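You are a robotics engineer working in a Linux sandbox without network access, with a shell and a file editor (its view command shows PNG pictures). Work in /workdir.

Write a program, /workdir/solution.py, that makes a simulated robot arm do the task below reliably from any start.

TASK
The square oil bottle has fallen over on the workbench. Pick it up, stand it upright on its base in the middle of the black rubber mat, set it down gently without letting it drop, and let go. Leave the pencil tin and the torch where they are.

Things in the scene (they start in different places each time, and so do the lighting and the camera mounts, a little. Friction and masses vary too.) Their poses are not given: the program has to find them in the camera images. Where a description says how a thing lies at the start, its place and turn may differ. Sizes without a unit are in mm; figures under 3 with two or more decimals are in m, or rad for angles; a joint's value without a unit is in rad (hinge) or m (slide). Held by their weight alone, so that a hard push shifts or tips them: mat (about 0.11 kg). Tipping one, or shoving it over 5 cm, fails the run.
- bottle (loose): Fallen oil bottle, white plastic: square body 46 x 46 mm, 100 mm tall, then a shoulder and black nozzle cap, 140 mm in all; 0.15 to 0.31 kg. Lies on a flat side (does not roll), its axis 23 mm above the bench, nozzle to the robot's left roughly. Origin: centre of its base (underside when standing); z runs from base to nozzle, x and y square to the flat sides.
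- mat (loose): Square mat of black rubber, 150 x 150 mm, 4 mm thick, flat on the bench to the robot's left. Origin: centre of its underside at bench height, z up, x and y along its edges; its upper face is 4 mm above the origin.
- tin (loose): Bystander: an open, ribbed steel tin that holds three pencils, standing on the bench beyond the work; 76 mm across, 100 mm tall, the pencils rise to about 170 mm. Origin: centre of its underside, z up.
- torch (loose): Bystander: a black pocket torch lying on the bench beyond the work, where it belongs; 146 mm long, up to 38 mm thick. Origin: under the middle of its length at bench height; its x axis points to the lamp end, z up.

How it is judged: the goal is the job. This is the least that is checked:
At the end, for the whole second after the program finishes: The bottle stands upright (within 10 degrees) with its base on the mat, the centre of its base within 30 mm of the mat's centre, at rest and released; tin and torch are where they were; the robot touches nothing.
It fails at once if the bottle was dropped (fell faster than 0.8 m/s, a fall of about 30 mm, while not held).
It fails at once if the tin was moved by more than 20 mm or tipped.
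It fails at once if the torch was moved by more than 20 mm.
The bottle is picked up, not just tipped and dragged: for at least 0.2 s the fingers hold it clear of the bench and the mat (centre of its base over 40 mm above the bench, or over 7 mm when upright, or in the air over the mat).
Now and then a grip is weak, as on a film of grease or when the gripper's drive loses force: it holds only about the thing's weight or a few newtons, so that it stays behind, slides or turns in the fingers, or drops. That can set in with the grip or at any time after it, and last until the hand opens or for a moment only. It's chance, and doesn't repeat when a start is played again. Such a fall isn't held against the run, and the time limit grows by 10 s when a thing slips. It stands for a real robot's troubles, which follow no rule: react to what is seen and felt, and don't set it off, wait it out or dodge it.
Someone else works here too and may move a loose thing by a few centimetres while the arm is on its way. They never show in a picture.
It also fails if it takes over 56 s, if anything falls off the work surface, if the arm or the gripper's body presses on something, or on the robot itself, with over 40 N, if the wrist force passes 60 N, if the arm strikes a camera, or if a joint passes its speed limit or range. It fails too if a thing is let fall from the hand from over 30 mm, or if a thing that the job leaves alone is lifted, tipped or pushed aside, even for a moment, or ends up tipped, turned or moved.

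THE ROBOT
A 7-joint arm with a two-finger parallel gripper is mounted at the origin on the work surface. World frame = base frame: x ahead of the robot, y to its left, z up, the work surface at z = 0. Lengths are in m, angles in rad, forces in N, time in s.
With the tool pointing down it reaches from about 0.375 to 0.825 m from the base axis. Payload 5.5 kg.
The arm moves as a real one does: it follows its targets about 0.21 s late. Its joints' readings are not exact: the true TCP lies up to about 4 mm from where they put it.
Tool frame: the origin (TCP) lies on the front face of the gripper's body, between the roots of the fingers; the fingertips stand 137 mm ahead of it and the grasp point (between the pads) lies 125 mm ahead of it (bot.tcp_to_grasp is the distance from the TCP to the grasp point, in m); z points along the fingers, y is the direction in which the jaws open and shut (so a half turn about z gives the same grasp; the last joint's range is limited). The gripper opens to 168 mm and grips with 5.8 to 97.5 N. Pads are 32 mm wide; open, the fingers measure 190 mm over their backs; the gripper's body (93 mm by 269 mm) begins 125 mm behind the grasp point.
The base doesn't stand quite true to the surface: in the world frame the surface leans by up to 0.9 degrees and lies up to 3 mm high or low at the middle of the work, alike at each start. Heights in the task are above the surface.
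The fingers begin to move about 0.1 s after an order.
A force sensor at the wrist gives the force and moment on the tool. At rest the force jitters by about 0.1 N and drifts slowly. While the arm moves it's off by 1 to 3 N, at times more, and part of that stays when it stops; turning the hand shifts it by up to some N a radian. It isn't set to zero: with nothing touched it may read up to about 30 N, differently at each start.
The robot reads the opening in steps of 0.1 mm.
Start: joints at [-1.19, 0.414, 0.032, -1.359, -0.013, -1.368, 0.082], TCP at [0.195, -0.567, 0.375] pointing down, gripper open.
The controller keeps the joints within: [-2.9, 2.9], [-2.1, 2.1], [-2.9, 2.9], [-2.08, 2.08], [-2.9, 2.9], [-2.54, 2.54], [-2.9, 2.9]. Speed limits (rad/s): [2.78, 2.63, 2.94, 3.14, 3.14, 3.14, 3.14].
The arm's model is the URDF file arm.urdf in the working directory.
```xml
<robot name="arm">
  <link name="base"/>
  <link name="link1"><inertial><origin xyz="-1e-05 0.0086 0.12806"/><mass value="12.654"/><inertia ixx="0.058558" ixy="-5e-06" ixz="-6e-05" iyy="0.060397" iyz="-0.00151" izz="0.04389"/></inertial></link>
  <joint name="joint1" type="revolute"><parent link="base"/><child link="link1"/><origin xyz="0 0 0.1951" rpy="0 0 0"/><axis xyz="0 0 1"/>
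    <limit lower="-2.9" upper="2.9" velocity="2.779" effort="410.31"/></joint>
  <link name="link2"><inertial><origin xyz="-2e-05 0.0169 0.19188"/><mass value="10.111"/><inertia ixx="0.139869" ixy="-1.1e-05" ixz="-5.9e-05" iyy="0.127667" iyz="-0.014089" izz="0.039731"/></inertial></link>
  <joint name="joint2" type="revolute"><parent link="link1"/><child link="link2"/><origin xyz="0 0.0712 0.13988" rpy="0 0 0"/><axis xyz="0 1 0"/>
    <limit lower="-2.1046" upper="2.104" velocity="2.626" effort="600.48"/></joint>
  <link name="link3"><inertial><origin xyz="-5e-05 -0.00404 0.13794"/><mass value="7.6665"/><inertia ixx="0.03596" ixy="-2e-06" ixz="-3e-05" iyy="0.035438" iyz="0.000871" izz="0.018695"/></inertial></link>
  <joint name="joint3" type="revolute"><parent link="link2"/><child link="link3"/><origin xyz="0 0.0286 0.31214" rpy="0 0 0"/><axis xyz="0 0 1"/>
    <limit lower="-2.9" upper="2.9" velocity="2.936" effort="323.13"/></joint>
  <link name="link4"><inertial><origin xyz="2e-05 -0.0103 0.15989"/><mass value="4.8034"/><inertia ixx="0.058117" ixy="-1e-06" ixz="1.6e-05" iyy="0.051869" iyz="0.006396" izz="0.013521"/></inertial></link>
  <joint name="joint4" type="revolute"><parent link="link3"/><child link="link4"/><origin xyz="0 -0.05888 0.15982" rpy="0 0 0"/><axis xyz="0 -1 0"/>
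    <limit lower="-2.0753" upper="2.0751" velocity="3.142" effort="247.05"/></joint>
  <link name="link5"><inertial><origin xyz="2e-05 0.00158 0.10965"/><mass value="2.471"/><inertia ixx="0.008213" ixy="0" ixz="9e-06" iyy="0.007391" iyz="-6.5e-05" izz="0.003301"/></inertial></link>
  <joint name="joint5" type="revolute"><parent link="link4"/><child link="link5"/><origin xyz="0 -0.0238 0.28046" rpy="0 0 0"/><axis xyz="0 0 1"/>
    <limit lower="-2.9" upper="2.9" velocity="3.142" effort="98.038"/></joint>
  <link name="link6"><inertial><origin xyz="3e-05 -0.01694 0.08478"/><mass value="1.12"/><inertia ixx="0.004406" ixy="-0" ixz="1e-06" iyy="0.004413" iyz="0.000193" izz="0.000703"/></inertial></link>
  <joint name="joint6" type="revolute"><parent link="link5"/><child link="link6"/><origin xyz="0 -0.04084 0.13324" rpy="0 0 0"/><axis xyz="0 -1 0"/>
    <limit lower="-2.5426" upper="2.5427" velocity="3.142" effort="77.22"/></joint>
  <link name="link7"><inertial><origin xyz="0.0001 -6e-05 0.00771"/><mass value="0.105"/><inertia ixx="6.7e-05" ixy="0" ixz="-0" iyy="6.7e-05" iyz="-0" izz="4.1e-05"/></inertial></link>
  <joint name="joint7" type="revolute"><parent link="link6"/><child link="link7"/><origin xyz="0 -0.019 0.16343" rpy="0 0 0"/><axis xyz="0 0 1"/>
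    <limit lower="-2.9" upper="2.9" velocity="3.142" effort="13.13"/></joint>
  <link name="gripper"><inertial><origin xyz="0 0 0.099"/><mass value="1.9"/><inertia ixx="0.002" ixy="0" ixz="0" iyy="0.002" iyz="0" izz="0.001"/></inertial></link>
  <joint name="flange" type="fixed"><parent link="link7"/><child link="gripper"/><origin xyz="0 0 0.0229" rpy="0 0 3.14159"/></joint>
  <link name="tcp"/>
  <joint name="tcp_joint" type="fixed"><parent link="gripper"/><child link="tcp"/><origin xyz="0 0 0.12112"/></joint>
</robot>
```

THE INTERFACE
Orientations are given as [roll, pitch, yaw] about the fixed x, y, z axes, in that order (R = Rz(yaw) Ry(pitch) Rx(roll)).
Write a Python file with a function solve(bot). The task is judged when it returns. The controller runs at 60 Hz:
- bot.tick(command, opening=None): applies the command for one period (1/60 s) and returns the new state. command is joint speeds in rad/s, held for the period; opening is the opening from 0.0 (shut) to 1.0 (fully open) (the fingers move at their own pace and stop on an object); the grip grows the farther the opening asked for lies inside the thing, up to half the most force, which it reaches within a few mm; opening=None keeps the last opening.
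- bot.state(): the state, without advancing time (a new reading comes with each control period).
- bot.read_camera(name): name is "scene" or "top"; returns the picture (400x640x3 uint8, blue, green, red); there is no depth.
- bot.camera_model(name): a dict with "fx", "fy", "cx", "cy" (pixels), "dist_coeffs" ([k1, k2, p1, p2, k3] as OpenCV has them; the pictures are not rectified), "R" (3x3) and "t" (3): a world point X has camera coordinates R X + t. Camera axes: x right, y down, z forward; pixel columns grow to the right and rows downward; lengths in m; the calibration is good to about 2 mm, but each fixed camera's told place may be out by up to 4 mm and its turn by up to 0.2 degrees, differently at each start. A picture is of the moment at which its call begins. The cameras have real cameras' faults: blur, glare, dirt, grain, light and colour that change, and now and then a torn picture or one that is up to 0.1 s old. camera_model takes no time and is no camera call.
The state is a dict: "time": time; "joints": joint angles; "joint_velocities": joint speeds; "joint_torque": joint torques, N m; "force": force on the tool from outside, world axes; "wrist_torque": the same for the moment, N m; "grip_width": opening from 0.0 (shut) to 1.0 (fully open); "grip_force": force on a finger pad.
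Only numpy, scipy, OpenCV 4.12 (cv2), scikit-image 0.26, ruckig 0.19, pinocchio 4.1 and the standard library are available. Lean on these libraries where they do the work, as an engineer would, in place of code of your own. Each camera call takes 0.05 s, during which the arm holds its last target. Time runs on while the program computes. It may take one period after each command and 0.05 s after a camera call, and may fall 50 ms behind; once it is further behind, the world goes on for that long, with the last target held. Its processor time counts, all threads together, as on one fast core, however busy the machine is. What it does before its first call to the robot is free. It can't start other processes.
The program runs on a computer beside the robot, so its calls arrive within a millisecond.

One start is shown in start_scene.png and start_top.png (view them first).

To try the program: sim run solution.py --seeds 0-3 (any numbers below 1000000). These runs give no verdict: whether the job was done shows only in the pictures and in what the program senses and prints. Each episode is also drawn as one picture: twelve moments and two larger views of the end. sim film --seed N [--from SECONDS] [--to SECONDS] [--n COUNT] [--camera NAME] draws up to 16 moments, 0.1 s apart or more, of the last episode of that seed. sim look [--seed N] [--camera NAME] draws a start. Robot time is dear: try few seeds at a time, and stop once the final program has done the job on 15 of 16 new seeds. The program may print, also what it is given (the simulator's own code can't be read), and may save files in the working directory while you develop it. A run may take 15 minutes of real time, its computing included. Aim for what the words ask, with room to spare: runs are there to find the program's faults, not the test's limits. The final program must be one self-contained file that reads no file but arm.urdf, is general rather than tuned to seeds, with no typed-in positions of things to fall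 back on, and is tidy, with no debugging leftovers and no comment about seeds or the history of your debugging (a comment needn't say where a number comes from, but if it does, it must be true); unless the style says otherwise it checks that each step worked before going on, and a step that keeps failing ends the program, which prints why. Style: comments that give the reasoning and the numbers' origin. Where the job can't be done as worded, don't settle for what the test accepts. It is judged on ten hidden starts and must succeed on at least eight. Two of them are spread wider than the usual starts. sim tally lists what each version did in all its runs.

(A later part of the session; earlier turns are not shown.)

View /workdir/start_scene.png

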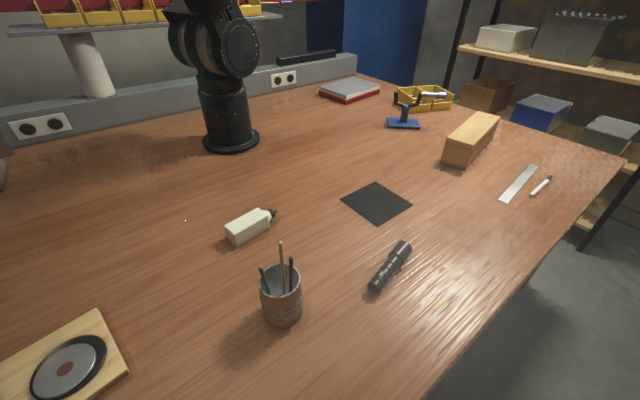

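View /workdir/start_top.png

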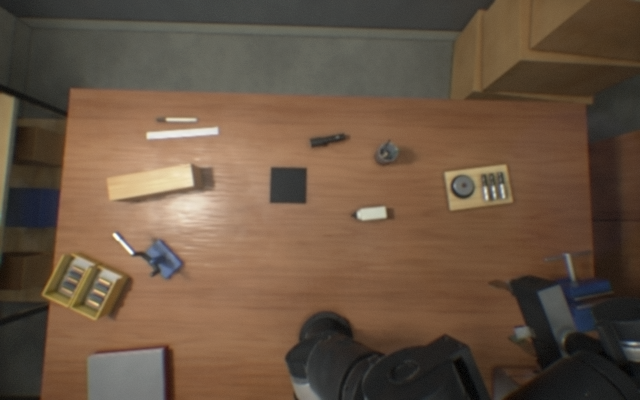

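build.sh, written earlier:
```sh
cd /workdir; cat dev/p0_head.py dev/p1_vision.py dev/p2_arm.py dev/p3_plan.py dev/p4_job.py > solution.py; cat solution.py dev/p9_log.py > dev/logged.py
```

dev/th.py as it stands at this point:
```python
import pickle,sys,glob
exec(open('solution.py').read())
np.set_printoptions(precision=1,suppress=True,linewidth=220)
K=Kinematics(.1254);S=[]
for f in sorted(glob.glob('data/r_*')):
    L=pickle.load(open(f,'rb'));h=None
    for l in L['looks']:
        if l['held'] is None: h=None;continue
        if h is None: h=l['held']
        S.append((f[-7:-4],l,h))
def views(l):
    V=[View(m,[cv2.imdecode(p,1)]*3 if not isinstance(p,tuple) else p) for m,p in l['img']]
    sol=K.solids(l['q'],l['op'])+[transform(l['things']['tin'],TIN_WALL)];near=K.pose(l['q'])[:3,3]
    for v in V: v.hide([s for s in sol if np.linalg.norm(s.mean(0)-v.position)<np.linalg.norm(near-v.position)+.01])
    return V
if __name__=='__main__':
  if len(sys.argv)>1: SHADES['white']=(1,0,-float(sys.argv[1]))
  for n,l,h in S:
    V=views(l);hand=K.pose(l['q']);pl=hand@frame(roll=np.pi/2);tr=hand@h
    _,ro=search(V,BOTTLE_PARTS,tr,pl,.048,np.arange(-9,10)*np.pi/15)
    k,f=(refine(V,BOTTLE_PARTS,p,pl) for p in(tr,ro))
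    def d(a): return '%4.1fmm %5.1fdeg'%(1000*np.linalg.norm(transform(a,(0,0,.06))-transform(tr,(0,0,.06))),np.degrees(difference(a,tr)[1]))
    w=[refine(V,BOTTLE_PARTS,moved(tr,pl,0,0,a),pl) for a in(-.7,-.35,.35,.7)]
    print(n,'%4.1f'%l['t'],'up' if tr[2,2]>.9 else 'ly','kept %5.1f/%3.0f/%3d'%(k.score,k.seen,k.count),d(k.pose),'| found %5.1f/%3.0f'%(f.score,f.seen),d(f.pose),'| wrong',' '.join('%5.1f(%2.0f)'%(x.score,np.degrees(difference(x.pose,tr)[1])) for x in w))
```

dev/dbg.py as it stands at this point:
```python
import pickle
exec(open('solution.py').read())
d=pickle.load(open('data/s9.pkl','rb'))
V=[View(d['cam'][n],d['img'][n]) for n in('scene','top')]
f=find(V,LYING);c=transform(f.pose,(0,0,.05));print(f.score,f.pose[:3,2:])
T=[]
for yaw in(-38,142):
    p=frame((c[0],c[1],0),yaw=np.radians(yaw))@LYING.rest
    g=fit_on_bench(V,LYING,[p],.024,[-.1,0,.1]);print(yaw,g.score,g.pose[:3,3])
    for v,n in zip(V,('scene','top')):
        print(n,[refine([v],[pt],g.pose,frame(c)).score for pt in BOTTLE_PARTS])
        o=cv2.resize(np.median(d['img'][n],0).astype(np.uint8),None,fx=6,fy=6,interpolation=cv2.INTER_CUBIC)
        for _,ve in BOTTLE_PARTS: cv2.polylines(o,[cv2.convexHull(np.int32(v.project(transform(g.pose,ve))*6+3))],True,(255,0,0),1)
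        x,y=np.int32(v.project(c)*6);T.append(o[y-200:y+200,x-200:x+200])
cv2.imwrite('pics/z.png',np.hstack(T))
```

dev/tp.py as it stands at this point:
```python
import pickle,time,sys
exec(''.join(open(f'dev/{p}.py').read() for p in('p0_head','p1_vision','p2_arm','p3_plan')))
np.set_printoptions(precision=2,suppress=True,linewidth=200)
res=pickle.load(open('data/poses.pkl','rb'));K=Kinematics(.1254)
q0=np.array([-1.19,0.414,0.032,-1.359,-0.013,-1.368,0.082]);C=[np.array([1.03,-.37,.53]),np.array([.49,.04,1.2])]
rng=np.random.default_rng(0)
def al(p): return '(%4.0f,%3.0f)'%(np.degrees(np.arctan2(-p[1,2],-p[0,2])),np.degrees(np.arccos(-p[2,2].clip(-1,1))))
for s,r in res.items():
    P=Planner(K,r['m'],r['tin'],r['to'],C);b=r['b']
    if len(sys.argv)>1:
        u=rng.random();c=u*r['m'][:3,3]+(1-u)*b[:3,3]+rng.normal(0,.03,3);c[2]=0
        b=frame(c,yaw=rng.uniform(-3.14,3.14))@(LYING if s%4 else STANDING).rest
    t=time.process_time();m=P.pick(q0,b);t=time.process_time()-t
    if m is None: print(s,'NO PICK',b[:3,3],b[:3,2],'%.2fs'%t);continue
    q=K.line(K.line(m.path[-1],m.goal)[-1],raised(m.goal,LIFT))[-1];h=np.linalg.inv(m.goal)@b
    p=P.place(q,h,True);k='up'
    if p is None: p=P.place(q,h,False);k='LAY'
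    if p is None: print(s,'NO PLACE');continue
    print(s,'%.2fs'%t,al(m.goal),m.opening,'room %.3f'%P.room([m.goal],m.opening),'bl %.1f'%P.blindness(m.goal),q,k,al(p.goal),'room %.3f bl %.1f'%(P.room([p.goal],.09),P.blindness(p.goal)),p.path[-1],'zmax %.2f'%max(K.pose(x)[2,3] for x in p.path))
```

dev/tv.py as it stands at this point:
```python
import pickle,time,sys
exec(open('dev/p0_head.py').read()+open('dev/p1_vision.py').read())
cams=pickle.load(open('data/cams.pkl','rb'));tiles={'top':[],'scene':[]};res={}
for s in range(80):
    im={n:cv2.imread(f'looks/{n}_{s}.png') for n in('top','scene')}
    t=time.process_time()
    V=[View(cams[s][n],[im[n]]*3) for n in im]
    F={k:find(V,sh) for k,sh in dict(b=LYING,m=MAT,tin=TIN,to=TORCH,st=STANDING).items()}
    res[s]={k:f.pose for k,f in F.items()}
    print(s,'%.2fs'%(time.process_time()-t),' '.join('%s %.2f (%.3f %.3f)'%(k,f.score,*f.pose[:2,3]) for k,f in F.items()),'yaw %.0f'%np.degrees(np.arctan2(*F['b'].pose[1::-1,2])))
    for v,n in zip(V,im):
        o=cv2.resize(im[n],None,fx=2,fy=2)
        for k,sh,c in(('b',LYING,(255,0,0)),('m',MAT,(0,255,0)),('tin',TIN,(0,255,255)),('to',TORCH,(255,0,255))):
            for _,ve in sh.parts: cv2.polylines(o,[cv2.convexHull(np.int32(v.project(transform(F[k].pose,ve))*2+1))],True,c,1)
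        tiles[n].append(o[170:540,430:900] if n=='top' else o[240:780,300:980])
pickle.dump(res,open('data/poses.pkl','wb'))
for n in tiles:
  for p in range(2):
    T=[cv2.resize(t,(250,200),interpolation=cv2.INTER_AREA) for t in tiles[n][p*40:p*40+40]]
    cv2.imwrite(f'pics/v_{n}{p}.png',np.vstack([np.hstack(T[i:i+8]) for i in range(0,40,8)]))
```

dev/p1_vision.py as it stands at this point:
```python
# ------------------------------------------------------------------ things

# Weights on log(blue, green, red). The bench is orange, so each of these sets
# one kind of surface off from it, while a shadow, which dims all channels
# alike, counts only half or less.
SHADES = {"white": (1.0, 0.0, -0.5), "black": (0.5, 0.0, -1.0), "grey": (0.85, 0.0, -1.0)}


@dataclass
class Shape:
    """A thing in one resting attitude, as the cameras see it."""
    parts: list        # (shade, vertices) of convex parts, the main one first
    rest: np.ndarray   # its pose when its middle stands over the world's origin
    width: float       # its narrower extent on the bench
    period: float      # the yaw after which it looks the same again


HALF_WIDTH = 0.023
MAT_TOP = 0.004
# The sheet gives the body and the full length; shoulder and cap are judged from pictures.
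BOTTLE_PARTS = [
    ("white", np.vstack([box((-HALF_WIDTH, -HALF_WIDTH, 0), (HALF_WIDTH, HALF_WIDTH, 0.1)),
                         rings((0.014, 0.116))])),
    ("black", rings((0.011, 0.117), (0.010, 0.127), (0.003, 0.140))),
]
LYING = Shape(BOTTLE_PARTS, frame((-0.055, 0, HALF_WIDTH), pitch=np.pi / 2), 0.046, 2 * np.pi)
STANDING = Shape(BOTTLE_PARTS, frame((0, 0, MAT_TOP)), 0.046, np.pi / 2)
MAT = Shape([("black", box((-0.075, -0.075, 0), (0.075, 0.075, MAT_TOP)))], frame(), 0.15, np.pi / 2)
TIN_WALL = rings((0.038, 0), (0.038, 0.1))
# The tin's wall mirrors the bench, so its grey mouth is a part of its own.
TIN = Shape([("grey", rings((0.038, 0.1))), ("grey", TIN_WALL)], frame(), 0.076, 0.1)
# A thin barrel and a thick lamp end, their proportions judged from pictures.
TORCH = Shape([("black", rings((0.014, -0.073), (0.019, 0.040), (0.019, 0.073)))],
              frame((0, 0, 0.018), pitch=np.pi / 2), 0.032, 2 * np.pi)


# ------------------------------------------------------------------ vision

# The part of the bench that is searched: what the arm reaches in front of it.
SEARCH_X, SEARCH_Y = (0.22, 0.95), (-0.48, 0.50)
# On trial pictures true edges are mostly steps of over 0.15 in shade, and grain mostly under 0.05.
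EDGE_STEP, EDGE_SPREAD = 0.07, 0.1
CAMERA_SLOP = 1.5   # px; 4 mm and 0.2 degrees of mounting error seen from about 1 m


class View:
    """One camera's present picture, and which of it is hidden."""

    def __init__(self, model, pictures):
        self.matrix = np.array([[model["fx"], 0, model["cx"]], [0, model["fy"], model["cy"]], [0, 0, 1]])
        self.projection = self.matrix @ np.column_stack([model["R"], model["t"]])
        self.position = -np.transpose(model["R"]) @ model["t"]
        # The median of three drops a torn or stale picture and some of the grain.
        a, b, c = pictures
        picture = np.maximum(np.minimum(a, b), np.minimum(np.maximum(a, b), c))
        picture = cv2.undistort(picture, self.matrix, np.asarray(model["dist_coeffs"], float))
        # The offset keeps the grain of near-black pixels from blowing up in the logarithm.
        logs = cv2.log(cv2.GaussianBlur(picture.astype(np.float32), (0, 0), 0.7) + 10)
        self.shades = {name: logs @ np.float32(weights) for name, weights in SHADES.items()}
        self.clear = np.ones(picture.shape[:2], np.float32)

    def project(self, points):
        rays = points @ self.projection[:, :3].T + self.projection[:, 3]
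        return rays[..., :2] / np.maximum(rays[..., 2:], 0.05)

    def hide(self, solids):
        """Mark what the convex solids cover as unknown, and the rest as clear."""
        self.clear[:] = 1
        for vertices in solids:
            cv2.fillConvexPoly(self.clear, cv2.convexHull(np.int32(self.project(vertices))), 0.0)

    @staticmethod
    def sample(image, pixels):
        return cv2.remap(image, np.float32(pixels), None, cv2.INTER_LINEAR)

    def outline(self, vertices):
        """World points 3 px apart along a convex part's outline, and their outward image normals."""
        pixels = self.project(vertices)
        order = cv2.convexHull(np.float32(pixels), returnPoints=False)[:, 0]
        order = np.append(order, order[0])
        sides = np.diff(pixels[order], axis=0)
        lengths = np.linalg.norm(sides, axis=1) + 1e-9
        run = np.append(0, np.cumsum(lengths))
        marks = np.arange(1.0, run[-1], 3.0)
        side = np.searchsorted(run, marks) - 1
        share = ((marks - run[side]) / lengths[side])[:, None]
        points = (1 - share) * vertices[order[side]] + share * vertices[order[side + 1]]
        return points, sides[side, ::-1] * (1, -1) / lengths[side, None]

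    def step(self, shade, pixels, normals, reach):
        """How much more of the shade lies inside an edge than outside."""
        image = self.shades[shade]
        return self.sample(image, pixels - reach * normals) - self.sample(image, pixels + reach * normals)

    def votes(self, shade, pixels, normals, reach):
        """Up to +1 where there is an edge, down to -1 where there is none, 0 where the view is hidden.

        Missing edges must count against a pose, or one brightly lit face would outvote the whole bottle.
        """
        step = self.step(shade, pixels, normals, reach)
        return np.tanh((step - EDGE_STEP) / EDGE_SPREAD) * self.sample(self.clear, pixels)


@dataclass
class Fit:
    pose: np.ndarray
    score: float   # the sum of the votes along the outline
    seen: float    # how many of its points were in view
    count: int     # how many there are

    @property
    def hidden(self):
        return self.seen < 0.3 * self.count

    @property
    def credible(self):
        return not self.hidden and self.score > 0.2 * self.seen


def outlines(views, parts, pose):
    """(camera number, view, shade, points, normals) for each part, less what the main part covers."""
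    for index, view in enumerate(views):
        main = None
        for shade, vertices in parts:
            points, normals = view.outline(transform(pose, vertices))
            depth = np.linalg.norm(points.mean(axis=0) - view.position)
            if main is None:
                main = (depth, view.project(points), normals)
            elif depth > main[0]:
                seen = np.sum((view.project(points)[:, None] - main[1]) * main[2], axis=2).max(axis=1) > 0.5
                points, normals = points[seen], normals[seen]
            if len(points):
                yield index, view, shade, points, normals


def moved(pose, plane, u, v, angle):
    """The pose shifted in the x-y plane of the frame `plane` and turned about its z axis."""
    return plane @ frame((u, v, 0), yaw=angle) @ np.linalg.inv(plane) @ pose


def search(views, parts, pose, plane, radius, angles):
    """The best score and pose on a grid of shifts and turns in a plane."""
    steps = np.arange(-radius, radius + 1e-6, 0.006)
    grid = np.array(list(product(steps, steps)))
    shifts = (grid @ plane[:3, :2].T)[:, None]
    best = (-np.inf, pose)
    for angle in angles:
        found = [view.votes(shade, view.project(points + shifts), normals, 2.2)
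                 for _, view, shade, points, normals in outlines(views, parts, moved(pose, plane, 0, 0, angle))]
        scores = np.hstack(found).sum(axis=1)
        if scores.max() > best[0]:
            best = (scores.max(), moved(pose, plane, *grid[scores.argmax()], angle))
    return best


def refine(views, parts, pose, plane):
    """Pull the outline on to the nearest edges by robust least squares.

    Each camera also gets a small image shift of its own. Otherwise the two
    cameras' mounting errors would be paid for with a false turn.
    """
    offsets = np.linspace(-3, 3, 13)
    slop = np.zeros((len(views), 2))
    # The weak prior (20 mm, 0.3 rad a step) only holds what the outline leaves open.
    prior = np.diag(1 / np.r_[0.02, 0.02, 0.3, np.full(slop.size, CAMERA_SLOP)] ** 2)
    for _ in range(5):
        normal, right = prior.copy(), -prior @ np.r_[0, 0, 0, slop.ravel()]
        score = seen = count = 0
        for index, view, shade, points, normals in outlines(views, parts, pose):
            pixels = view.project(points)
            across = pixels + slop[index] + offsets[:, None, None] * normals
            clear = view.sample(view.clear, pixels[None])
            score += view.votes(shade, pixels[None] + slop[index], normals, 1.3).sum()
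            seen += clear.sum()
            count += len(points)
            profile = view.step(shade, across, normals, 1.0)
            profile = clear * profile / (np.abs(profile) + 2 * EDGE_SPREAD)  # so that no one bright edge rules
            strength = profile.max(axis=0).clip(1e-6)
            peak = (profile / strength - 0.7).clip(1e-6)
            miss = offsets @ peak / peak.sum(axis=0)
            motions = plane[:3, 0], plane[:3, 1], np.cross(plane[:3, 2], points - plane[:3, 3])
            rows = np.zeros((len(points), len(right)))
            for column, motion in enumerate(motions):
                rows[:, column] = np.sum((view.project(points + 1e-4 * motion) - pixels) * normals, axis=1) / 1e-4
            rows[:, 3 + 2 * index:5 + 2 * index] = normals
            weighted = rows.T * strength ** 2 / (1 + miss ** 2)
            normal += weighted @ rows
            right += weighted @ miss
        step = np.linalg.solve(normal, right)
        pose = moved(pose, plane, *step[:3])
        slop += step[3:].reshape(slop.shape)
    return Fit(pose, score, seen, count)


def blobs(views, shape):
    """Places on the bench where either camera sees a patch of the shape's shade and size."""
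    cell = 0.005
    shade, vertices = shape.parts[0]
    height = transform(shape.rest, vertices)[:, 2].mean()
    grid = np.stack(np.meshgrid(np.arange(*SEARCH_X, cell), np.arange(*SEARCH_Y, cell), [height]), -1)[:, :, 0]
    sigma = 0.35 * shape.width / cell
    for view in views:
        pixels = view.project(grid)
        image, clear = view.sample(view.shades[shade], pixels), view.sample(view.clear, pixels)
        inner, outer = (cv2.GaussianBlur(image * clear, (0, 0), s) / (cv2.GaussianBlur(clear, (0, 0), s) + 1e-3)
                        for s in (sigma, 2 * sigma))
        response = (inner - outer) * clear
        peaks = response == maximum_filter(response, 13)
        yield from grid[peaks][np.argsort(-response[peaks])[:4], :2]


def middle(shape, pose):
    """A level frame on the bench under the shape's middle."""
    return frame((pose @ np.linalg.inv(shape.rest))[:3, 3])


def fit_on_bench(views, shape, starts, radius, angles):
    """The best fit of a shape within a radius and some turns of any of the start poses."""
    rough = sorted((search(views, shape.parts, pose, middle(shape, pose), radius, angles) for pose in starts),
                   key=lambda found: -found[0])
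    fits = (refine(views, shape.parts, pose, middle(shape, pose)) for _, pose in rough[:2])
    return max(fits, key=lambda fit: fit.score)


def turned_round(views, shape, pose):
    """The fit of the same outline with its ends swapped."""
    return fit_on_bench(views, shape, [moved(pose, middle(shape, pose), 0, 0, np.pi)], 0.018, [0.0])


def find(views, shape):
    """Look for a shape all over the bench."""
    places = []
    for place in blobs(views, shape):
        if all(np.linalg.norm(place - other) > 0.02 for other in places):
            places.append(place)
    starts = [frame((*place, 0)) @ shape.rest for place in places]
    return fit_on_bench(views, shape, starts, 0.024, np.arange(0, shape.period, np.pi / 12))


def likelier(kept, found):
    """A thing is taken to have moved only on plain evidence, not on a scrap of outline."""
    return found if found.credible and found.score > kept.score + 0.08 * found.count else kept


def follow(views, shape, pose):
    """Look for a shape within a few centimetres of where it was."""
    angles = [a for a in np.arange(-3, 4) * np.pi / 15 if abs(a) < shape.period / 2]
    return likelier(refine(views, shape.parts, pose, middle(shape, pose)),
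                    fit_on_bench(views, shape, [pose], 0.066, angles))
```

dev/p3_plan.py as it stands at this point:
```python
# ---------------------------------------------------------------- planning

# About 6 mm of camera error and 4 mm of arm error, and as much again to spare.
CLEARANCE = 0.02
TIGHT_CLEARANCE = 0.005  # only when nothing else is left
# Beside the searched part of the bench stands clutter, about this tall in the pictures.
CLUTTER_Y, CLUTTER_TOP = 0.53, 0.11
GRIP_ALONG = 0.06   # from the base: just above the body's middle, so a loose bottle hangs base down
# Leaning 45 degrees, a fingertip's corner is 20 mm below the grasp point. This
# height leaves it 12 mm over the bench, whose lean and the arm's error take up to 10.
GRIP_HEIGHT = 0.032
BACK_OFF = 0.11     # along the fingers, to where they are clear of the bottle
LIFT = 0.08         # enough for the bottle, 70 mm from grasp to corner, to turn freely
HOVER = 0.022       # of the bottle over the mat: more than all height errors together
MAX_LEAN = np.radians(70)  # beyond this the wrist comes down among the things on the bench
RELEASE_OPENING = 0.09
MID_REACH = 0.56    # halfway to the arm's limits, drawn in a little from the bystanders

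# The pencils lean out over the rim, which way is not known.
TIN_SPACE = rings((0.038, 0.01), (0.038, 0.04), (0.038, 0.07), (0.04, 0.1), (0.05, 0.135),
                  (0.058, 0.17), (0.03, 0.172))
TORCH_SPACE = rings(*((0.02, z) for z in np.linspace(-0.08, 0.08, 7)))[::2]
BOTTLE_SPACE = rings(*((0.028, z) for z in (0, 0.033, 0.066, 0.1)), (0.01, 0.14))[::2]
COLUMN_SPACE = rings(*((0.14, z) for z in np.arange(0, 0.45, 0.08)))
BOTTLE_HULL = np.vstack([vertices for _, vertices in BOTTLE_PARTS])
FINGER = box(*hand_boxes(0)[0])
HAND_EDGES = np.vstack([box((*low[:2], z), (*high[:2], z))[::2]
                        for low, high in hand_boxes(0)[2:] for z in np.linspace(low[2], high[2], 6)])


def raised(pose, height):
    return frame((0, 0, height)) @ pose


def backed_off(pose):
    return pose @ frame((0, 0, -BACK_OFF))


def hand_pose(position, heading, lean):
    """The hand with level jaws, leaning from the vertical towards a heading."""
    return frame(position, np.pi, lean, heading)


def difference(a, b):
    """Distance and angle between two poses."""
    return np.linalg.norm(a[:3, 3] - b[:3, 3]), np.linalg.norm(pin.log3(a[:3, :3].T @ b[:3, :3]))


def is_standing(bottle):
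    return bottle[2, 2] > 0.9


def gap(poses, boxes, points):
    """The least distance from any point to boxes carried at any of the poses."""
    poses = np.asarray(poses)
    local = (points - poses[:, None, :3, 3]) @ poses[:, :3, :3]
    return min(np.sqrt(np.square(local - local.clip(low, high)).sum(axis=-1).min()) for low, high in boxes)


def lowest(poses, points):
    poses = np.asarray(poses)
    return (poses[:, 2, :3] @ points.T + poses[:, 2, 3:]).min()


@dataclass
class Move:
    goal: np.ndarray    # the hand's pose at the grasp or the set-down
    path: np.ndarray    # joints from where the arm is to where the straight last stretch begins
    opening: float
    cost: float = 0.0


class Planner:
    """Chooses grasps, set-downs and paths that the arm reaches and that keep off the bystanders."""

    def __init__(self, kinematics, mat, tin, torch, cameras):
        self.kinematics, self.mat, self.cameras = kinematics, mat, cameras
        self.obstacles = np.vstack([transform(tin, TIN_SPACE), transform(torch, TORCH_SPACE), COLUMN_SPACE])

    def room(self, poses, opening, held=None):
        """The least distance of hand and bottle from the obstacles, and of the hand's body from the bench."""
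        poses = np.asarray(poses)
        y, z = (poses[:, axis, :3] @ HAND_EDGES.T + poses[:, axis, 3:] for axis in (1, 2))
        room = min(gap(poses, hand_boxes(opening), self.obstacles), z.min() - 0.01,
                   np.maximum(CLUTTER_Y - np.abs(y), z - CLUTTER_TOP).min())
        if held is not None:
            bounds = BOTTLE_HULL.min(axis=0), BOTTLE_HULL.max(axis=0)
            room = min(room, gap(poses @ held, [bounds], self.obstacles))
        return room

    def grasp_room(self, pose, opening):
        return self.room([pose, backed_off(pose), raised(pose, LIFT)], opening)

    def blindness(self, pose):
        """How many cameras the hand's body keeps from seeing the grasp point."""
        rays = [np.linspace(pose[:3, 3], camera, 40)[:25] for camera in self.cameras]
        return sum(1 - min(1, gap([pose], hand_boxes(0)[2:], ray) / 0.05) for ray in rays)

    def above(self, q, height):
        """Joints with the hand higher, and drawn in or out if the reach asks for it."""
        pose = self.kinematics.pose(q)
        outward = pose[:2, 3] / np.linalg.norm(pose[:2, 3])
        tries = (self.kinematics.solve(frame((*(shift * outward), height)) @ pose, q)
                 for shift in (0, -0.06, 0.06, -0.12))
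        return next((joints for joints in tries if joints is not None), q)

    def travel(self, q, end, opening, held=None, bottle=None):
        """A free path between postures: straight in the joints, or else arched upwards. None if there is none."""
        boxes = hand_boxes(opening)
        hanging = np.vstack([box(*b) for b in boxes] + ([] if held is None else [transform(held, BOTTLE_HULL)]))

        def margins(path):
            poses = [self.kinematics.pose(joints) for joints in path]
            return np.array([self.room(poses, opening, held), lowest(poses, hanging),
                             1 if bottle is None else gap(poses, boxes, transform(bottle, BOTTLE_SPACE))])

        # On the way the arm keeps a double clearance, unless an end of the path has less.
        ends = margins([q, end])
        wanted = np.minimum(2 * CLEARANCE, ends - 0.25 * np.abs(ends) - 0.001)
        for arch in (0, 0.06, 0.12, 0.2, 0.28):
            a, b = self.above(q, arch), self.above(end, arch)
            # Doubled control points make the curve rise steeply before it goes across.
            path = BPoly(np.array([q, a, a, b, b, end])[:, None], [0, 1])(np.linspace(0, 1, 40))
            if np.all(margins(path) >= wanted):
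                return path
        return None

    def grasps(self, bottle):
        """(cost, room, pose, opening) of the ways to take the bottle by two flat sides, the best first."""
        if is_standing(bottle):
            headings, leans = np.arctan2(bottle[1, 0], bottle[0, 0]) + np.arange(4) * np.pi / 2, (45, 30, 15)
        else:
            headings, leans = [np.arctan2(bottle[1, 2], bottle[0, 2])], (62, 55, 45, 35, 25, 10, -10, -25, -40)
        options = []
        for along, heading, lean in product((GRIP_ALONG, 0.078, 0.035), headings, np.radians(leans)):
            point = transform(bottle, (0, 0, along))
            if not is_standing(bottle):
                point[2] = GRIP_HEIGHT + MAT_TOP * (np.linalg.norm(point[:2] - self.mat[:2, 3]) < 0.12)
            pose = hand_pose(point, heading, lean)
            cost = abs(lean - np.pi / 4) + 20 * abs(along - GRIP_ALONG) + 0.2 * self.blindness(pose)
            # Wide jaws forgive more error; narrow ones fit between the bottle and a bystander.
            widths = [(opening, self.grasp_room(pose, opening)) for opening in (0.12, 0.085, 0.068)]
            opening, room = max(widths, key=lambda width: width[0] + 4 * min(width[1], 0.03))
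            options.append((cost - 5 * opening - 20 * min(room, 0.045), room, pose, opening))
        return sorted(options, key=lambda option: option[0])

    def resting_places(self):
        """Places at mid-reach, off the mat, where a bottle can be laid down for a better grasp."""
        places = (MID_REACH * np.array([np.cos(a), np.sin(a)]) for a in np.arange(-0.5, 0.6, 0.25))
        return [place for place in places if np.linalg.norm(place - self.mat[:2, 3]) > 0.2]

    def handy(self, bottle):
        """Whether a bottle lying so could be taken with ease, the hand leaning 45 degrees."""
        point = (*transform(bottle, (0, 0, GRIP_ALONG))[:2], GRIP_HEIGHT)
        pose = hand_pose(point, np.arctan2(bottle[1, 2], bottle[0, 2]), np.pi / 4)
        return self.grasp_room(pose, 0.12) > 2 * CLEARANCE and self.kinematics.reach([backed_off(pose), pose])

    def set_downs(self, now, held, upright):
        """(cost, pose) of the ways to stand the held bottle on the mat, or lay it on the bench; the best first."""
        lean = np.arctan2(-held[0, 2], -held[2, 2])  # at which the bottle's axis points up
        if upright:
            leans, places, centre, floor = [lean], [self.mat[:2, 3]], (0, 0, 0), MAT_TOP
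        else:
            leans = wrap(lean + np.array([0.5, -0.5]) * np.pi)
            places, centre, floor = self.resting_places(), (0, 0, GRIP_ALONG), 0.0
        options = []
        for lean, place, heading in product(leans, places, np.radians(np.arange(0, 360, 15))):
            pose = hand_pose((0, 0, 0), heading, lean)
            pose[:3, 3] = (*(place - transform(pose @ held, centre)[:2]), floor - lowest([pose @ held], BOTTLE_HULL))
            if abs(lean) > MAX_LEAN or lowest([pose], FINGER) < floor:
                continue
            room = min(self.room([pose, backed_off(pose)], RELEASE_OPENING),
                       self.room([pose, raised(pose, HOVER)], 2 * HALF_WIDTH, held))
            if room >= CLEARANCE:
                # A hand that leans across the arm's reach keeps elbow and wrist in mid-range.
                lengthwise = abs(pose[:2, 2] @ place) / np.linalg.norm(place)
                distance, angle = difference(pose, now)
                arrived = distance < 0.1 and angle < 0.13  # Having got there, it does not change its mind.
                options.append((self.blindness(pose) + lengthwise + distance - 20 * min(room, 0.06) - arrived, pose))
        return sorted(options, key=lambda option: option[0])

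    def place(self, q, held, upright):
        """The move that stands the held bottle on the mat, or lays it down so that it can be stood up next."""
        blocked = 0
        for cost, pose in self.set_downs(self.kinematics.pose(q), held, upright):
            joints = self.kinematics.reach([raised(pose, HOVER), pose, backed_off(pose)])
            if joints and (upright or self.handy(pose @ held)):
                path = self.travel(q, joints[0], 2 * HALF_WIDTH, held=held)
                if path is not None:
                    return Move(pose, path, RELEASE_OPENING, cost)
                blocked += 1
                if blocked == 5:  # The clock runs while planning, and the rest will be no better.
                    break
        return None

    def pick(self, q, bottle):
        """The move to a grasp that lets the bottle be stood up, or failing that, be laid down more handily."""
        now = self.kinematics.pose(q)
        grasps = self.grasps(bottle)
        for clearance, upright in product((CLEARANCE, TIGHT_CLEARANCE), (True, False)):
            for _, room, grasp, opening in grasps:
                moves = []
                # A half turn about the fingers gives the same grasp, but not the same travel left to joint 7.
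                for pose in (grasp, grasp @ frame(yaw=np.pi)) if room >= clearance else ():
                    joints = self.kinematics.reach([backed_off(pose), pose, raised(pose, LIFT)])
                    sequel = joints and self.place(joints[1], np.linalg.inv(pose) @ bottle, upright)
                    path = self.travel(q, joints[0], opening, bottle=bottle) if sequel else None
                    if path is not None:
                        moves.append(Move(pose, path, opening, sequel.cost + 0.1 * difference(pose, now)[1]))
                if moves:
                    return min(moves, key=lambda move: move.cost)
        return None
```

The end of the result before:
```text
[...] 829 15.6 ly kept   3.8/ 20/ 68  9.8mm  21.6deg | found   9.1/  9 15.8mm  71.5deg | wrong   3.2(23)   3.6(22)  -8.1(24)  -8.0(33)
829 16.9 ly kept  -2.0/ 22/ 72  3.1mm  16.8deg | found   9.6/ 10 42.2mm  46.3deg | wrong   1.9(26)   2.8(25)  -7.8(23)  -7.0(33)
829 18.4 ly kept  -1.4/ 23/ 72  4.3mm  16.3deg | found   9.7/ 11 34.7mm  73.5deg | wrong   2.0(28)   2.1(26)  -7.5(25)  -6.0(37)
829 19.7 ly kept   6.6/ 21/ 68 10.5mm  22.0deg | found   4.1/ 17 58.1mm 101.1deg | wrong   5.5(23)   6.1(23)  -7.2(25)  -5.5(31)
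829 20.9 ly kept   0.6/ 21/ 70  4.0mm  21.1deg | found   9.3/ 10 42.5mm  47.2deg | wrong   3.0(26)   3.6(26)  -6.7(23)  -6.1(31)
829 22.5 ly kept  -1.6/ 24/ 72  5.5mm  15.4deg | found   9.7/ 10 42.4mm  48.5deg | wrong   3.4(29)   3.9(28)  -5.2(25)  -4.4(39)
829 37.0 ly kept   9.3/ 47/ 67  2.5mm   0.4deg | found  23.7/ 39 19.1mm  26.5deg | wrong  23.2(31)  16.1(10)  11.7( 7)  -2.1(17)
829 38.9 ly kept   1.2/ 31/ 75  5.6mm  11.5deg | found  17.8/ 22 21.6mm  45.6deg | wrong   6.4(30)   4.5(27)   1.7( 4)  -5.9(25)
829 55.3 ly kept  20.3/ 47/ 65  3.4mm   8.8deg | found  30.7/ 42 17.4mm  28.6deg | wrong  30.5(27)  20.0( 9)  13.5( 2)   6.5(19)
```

```bash
cd /workdir; cat > dev/dbg.py <<'E'
import sys;sys.argv=sys.argv[:1]
src=open('dev/th.py').read().split("if __name__")[0];exec(src)
cols=[]
for n,l,h in S:
  if (n,round(l['t'],1)) in(('829',10.2),('829',37.0),('513',8.5),('513',49.4),('203',8.7)):
    V=views(l);hand=K.pose(l['q']);pl=hand@frame(roll=np.pi/2);tr=hand@h;r=[]
    for v,(m,p) in zip(V,l['img']):
      im=cv2.imdecode(p,1) if not isinstance(p,tuple) else p[0]
      c=np.int32(v.project(transform(tr,(0,0,.07))));sl=np.s_[c[1]-32:c[1]+32,c[0]-32:c[0]+32]
      w=v.shades['white'][sl];w=cv2.cvtColor(np.uint8(np.clip((w-np.median(w))*200+100,0,255)),cv2.COLOR_GRAY2BGR)
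      for o in(cv2.convertScaleAbs(im[sl],alpha=200/np.percentile(im[sl],98)),w):
        o=cv2.resize(o,None,fx=5,fy=5,interpolation=cv2.INTER_CUBIC)
        for _,_,sh,P,N in outlines([v],BOTTLE_PARTS,tr):
          px=v.project(P);vo=v.votes(sh,px[None],N,1.3)[0]
          for a,b in zip(px,vo): cv2.circle(o,tuple(np.int32((a-c+32)*5+2.5).tolist()),2,(255,0,0) if b==0 else (0,int(127+127*b),int(127-127*b)),-1)
        r.append(o)
    cols.append(np.vstack(r))
cv2.imwrite('pics/z.png',np.hstack(cols))
E
python dev/dbg.py
cat > dev/dbg2.py <<'E'
import pickle
exec(open('dev/tp.py').read().split('for s,r in res')[0])
L=pickle.load(open('data/r_1799226541182.pkl','rb'))
for l in L['looks'][:3]:
  t=l['things'];P=Planner(K,cameras=C,**t);b=l['fit'];print(t['torch'][:3,3]*100,t['torch'][:3,2],b[:3,3]*100)
  print([(al(g[2]),g[3],round(g[1],3),round(np.linalg.inv(b).dot(g[2])[2,3],3)) for g in sorted(P.grasps(b),key=lambda g:-g[1])[:5]])
E
python dev/dbg2.py
```

View /workdir/pics/z.png

```text
[ 69.38 -27.43   1.8 ] [-0.2   0.98  0.  ] [ 57.69 -25.53   2.3 ]
[('(-106, 40)', 0.068, np.float64(0.03), np.float64(0.035)), ('(  74, 35)', 0.068, np.float64(0.029), np.float64(0.035)), ('(  74, 25)', 0.068, np.float64(0.029), np.float64(0.035)), ('(-106, 25)', 0.068, np.float64(0.029), np.float64(0.035)), ('(-106, 10)', 0.068, np.float64(0.028), np.float64(0.035))]
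[ 68.89 -26.15   1.8 ] [-0.2   0.98  0.  ] [ 59.15 -23.74   2.3 ]
[('(  74, 45)', 0.12, np.float64(0.0), np.float64(0.06)), ('(  74, 55)', 0.12, np.float64(0.0), np.float64(0.06)), ('(  74, 62)', 0.12, np.float64(0.0), np.float64(0.06)), ('(  74, 35)', 0.12, np.float64(0.0), np.float64(0.06)), ('(  74, 45)', 0.12, np.float64(0.0), np.float64(0.078))]
[ 68.81 -26.06   1.8 ] [-0.21  0.98  0.  ] [ 59.15 -23.74   2.3 ]
[('(  73, 45)', 0.12, np.float64(0.0), np.float64(0.06)), ('(  73, 55)', 0.12, np.float64(0.0), np.float64(0.06)), ('(  73, 62)', 0.12, np.float64(0.0), np.float64(0.06)), ('(  73, 35)', 0.12, np.float64(0.0), np.float64(0.06)), ('(  73, 45)', 0.12, np.float64(0.0), np.float64(0.078))]
```

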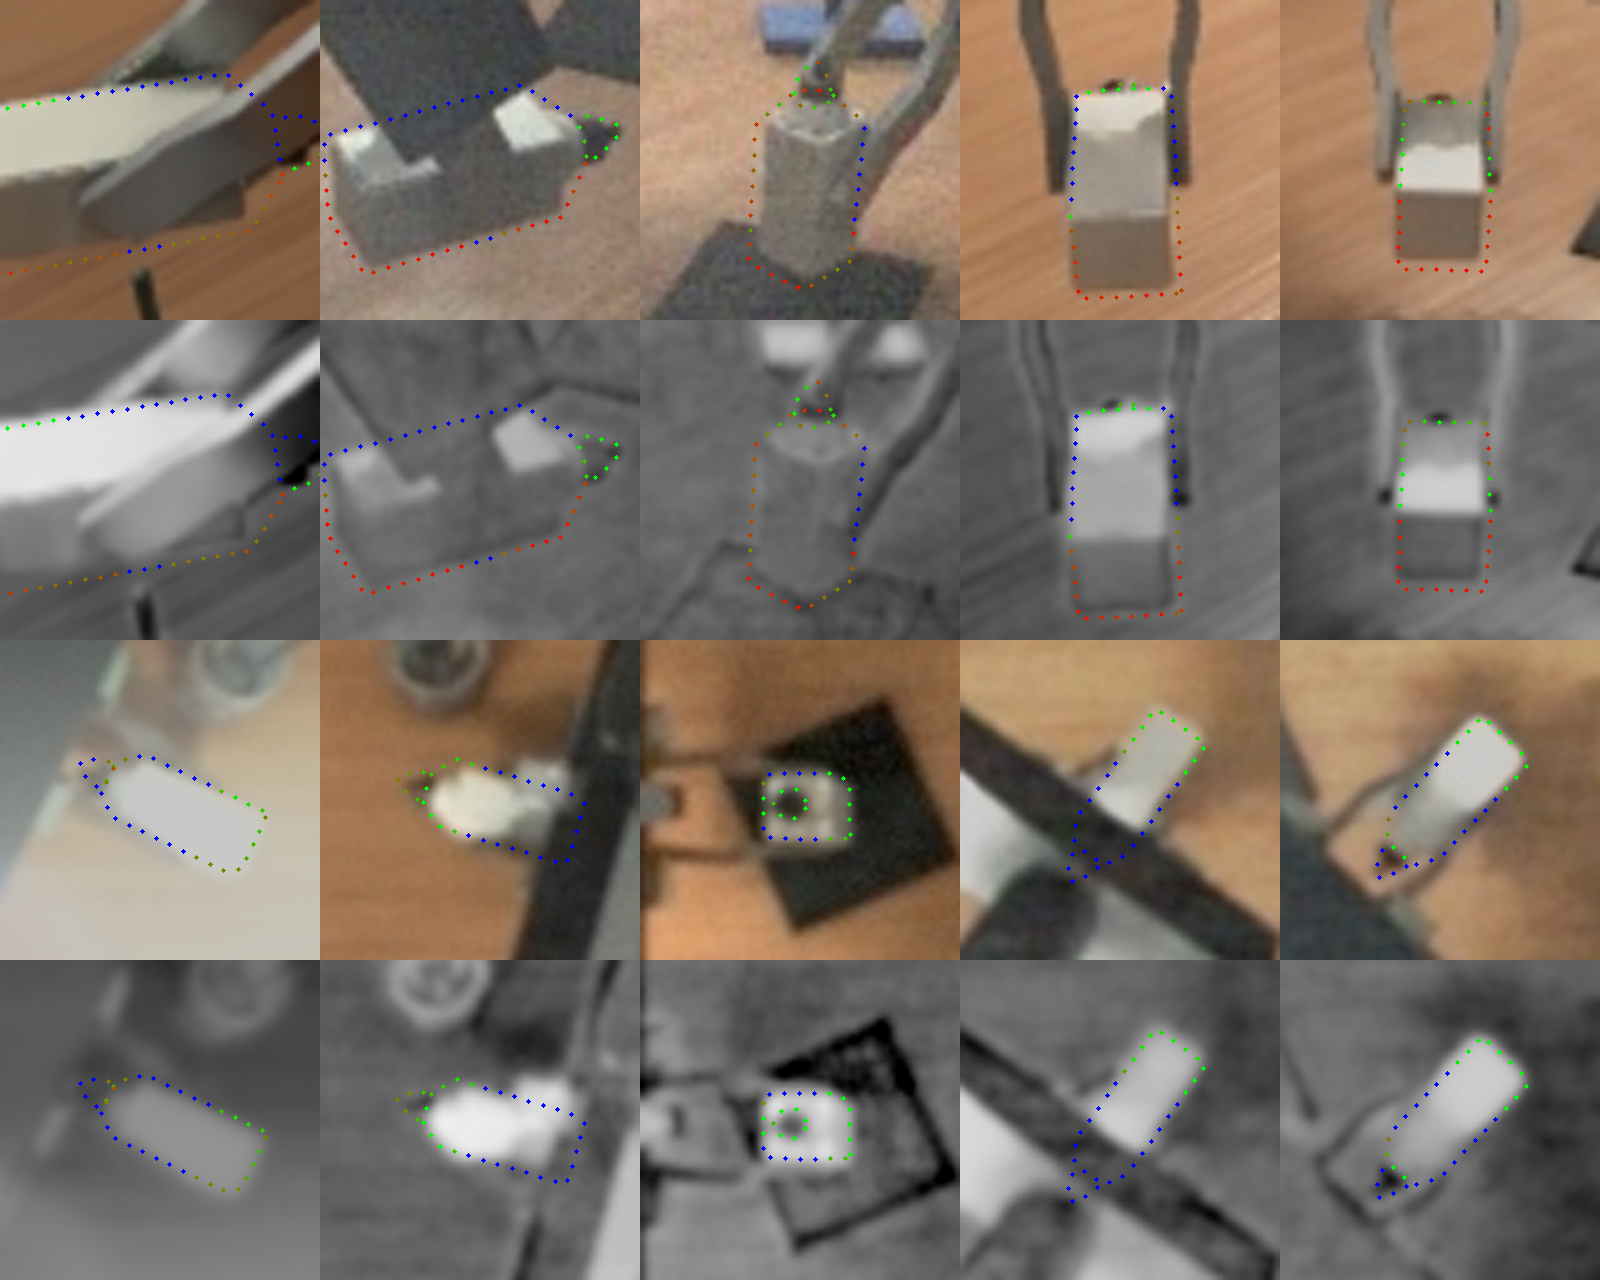

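```bash
cd /workdir; python - <<'E'
s=open('dev/p1_vision.py').read()
s=s.replace('''SHADES = {"white": (1.0, 0.0, -0.5), "black": (0.5, 0.0, -1.0), "grey": (0.85, 0.0, -1.0)}''','''WHITE, BLACK, GREY = (1.0, 0.0, -0.5), (0.5, 0.0, -1.0), (0.85, 0.0, -1.0)
# The plastic is whiter than the bench where it is lit, but only greyer where it is not.
SHADES = {"plastic": (WHITE, GREY), "black": (BLACK,), "grey": (GREY,)}''')
s=s.replace('("white", np.vstack','("plastic", np.vstack')
s=s.replace("{name: logs @ np.float32(weights) for name, weights in SHADES.items()}","{name: [logs @ np.float32(row) for row in rows] for name, rows in SHADES.items()}")
s=s.replace('''        image = self.shades[shade]
        return self.sample(image, pixels - reach * normals) - self.sample(image, pixels + reach * normals)
''','''        inside, outside = pixels - reach * normals, pixels + reach * normals
        return np.max([self.sample(image, inside) - self.sample(image, outside) for image in self.shades[shade]], axis=0)
''')
s=s.replace("view.sample(view.shades[shade], pixels)","view.sample(view.shades[shade][0], pixels)")
open('dev/p1_vision.py','w').write(s)
s=open('dev/p3_plan.py').read()
s=s.replace("key=lambda width: width[0] + 4 * min(width[1], 0.03))","key=lambda width: (min(width[1], 1.25 * CLEARANCE), width[0]))")
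open('dev/p3_plan.py','w').write(s)
s=open('dev/tv.py').read()
s=s.replace("pickle.dump(res,open('data/poses.pkl','wb'))","")
s=s.replace("    print(s,'%.2fs'","    fl=turned_round(V,LYING,F['b'].pose);old=pickle.load(open('data/poses.pkl','rb'))[s];ST.append([F[k].score/F[k].count for k in F]+[F['b'].score-fl.score,F['b'].score-F['st'].score]+[1000*np.linalg.norm(old[k][:2,3]-F[k].pose[:2,3]) for k in('b','m','tin','to')])\n    if 0: print(s,'%.2fs'")
s=s.replace("res={}","res={};ST=[];cams[9]=pickle.load(open('data/s9.pkl','rb'))['cam']")
s+='''
ST=np.array(ST)
for i,n in enumerate('b m tin to st flipmargin standmargin db dm dtin dto'.split()):
    o=np.argsort(ST[:,i]);print(n,[(int(k),round(float(ST[k,i]),2)) for k in(*o[:4],o[40],*o[-3:])])
'''
open('dev/tv.py','w').write(s)
E
sh dev/build.sh; export OMP_NUM_THREADS=1; python dev/th.py; python dev/tv.py; python dev/dbg2.py
```

```text
401 10.3 ly kept  48.4/ 51/ 85  0.5mm   0.5deg | found  48.4/ 51  0.5mm   0.5deg | wrong   9.2(46)  48.8( 1)  47.9( 0)  21.0(18)
401 14.3 up kept  47.5/ 53/ 71  0.6mm   1.2deg | found  47.6/ 53  0.7mm   1.2deg | wrong   3.1(41)  38.3(10)  49.7( 0)   9.4(22)
401 17.6 up kept  43.4/ 53/ 70  2.1mm   0.4deg | found  44.9/ 53  1.0mm   0.9deg | wrong   4.3(30)  36.2(11)  44.7( 1)  19.5(19)
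203  8.7 ly kept  25.3/ 45/107  7.6mm   4.6deg | found  25.2/ 45  7.9mm   4.9deg | wrong   0.4(51)  28.4( 1)  21.2(12)  -6.5(38)
203 11.9 up kept  34.2/ 51/ 71  6.1mm   2.4deg | found  19.0/ 62 42.5mm  36.5deg | wrong   0.4(28)  19.4(12)  16.4( 9)   6.2(31)
203 16.9 up kept  29.0/ 50/ 68  4.7mm   0.9deg | found  17.5/ 58 34.4mm   6.2deg | wrong  -2.0(28)  15.9(15)  27.3( 0)   0.6(34)
262  9.5 ly kept  57.3/ 61/107  2.1mm   1.0deg | found  57.3/ 61  2.1mm   1.0deg | wrong  22.0(23)  57.1( 1)  52.3( 0)  17.9(22)
262 11.2 ly kept  49.7/ 54/ 95  2.4mm   1.0deg | found  49.7/ 54  2.4mm   1.0deg | wrong   9.5(24)  49.3( 1)  52.5( 0)  24.4(20)
262 14.9 ly kept  48.1/ 51/ 93  3.1mm   1.8deg | found  48.1/ 51  3.1mm   1.8deg | wrong  21.2(24)  47.5( 2)  51.4( 1)  17.9(22)
262 24.7 ly kept  51.5/ 53/102  1.3mm   0.7deg | found  51.7/ 53  1.4mm   0.6deg | wrong   8.1(23)  50.4( 0)  48.5( 2)  20.0(20)
262 28.1 up kept  45.2/ 53/ 76  2.2mm   0.3deg | found  45.3/ 53  1.9mm   0.4deg | wrong   9.1(22)  25.5(14)  39.5( 2)  32.8(15)
262 32.7 up kept  46.0/ 52/ 75  1.5mm   0.5deg | found  46.0/ 52  1.5mm   0.5deg | wrong  12.1(24)  28.2(13)  40.9( 2)  33.5(17)
384  8.4 ly kept  37.3/ 51/101  5.4mm   0.8deg | found  37.4/ 50  5.5mm   0.8deg | wrong   5.0(49)  36.8( 0)  36.7( 2)  10.8(15)
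384 12.0 up kept  46.5/ 60/ 74  7.0mm   1.4deg | found  46.5/ 60  7.0mm   1.4deg | wrong  24.7(17)  26.2(16)  43.8( 2)  28.7(29)
384 16.9 up kept  42.1/ 57/ 72  8.0mm   2.2deg | found  42.1/ 57  8.0mm   2.2deg | wrong  19.5(19)  24.1(15)  40.4( 2)  26.9(38)
513  8.5 ly kept  17.3/ 42/ 89  4.2mm   3.6deg | found  17.3/ 42  4.2mm   3.6deg | wrong   3.8(39)  14.6( 5)   9.6(11)   6.2(28)
513 29.2 ly kept  18.2/ 42/ 89  6.2mm   4.6deg | found  18.6/ 42  6.3mm   4.7deg | wrong   0.3(30)  11.3( 6)   9.7(13)   4.8(32)
513 31.6 ly kept  29.6/ 56/ 97  5.1mm   2.2deg | found  29.9/ 56  5.1mm   2.2deg | wrong  -5.2(35)  26.7( 2)  10.0(10)   1.8(29)
513 34.1 ly kept  28.2/ 56/ 97  4.3mm   1.3deg | found  29.9/ 55  4.9mm   2.0deg | wrong   3.6(45)  11.3( 6)  20.5( 6)   7.8(24)
513 43.9 ly kept  23.7/ 42/103  9.1mm   1.5deg | found  23.6/ 40 10.9mm   3.8deg | wrong   5.1(35)  13.9(20)   9.9( 7)  -7.4(34)
513 47.2 up kept  20.2/ 54/ 73  5.5mm   1.7deg | found  20.5/ 54  5.8mm   1.9deg | wrong  -9.4(37)   6.1( 5)  16.0( 3) -11.4(18)
513 49.4 up kept  20.7/ 52/ 71  2.6mm   1.7deg | found  21.8/ 52  2.6mm   1.6deg | wrong  -2.3(25)  -1.9(20)   9.7( 8)  -1.1(19)
513 54.0 up kept  25.8/ 53/ 71  2.4mm   2.0deg | found  26.2/ 53  2.4mm   1.9deg | wrong  -2.8(25)  -3.2(23)  19.6( 3)   4.3(48)
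829 10.2 ly kept  21.9/ 35/ 72  9.9mm   6.2deg | found  21.9/ 35  9.8mm   6.1deg | wrong  21.8(43)  21.9( 6)  20.2( 6)   9.9(32)
829 12.5 ly kept   1.7/ 23/ 74  2.8mm   3.0deg | found   6.8/ 19 51.9mm  89.9deg | wrong   2.2(27)   2.2( 6)  -0.0(10)  -1.5(39)
829 14.3 ly kept   6.2/ 20/ 67  7.0mm  24.3deg | found   6.4/ 18 21.5mm  23.8deg | wrong   6.3(27)   6.5(26)  -4.0(25)  -1.8(34)
829 15.6 ly kept   7.5/ 20/ 68 10.2mm  21.9deg | found   4.0/ 17 61.4mm 104.7deg | wrong   6.7(23)   7.1(23)  -6.3(27)  -4.9(31)
829 16.9 ly kept   2.0/ 22/ 71  4.1mm  19.3deg | found   9.7/ 10 30.3mm  47.3deg | wrong   5.2(27)   5.5(26)  -4.1(24)  -3.1(34)
829 18.4 ly kept   1.5/ 23/ 71  3.7mm  18.8deg | found   5.3/ 18 30.6mm  25.4deg | wrong   5.9(30)   5.2(28)  -3.7(23)  -2.5(37)
829 19.7 ly kept   9.3/ 20/ 67 10.6mm  22.4deg | found   8.4/ 27 53.1mm  76.7deg | wrong   7.8(24)   8.5(23)  -5.5(28)  -3.1(29)
829 20.9 ly kept   4.9/ 21/ 70  5.6mm  24.1deg | found   6.9/ 17 20.4mm  24.7deg | wrong   6.3(27)   6.6(27)  -3.2(24)  -2.3(32)
829 22.5 ly kept   1.0/ 24/ 72  4.4mm  16.8deg | found   8.0/ 17 49.1mm  24.3deg | wrong   7.1(30)   7.1(29)  -2.1(25)  -1.1(38)
829 37.0 ly kept  25.8/ 44/ 64  5.1mm   9.0deg | found  26.7/ 39 18.3mm  27.3deg | wrong  27.7(29)  25.8( 9)  22.0( 7)   8.7(19)
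829 38.9 ly kept   7.3/ 31/ 75  5.0mm  11.7deg | found  19.6/ 22 21.5mm  45.9deg | wrong  11.6(31)  10.8(28)   7.8( 6)   2.7(20)
829 55.3 ly kept  24.7/ 47/ 65  2.4mm   5.9deg | found  34.1/ 41 17.2mm  28.5deg | wrong  31.6(28)  26.6( 7)  25.3( 5)  13.3(19)
b [(56, 0.44), (75, 0.47), (64, 0.52), (62, 0.53), (73, 0.92), (69, 0.98), (22, 0.99), (19, 0.99)]
m [(43, 0.76), (56, 0.79), (48, 0.8), (8, 0.81), (52, 0.97), (38, 0.99), (28, 0.99), (79, 0.99)]
tin [(5, 0.19), (9, 0.21), (40, 0.24), (18, 0.26), (19, 0.47), (39, 0.7), (27, 0.7), (65, 0.71)]
to [(64, 0.23), (39, 0.33), (37, 0.35), (56, 0.37), (19, 0.79), (28, 0.98), (63, 0.98), (69, 0.99)]
st [(70, -0.09), (79, -0.08), (33, -0.07), (72, -0.06), (18, 0.16), (69, 0.44), (52, 0.45), (12, 0.47)]
flipmargin [(76, 3.23), (9, 7.42), (13, 7.92), (69, 12.08), (74, 23.99), (11, 34.59), (73, 36.0), (79, 40.32)]
standmargin [(46, 21.14), (12, 21.54), (64, 23.67), (1, 24.46), (54, 57.21), (0, 88.12), (32, 93.22), (79, 112.47)]
db [(28, 0.01), (14, 0.01), (27, 0.02), (40, 0.02), (52, 0.15), (43, 1.27), (64, 1.74), (9, 1.89)]
dm [(0, 0.0), (3, 0.0), (5, 0.0), (4, 0.0), (63, 0.0), (8, 1.74), (9, 1.94), (49, 2.18)]
dtin [(22, 0.03), (2, 0.04), (48, 0.05), (68, 0.07), (66, 0.24), (25, 1.43), (9, 3.23), (5, 3.58)]
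dto [(0, 0.0), (1, 0.0), (2, 0.0), (3, 0.0), (47, 0.0), (46, 11.98), (37, 17.89), (79, 24.83)]
[ 69.38 -27.43   1.8 ] [-0.2   0.98  0.  ] [ 57.69 -25.53   2.3 ]
[('(-106, 40)', 0.068, np.float64(0.03), np.float64(0.035)), ('(  74, 35)', 0.068, np.float64(0.029), np.float64(0.035)), ('(  74, 25)', 0.068, np.float64(0.029), np.float64(0.035)), ('(-106, 25)', 0.068, np.float64(0.029), np.float64(0.035)), ('(-106, 10)', 0.068, np.float64(0.028), np.float64(0.035))]
[ 68.89 -26.15   1.8 ] [-0.2   0.98  0.  ] [ 59.15 -23.74   2.3 ]
[('(-106, 25)', 0.068, np.float64(0.011), np.float64(0.035)), ('(-106, 40)', 0.068, np.float64(0.011), np.float64(0.035)), ('(-106, 10)', 0.068, np.float64(0.011), np.float64(0.035)), ('(  74, 10)', 0.068, np.float64(0.011), np.float64(0.035)), ('(  74, 35)', 0.068, np.float64(0.011), np.float64(0.035))]
[ 68.81 -26.06   1.8 ] [-0.21  0.98  0.  ] [ 59.15 -23.74   2.3 ]
[('(-107, 25)', 0.068, np.float64(0.01), np.float64(0.035)), ('(-107, 40)', 0.068, np.float64(0.01), np.float64(0.035)), ('(-107, 10)', 0.068, np.float64(0.009), np.float64(0.035)), ('(  73, 10)', 0.068, np.float64(0.009), np.float64(0.035)), ('(  73, 25)', 0.068, np.float64(0.009), np.float64(0.035))]
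```

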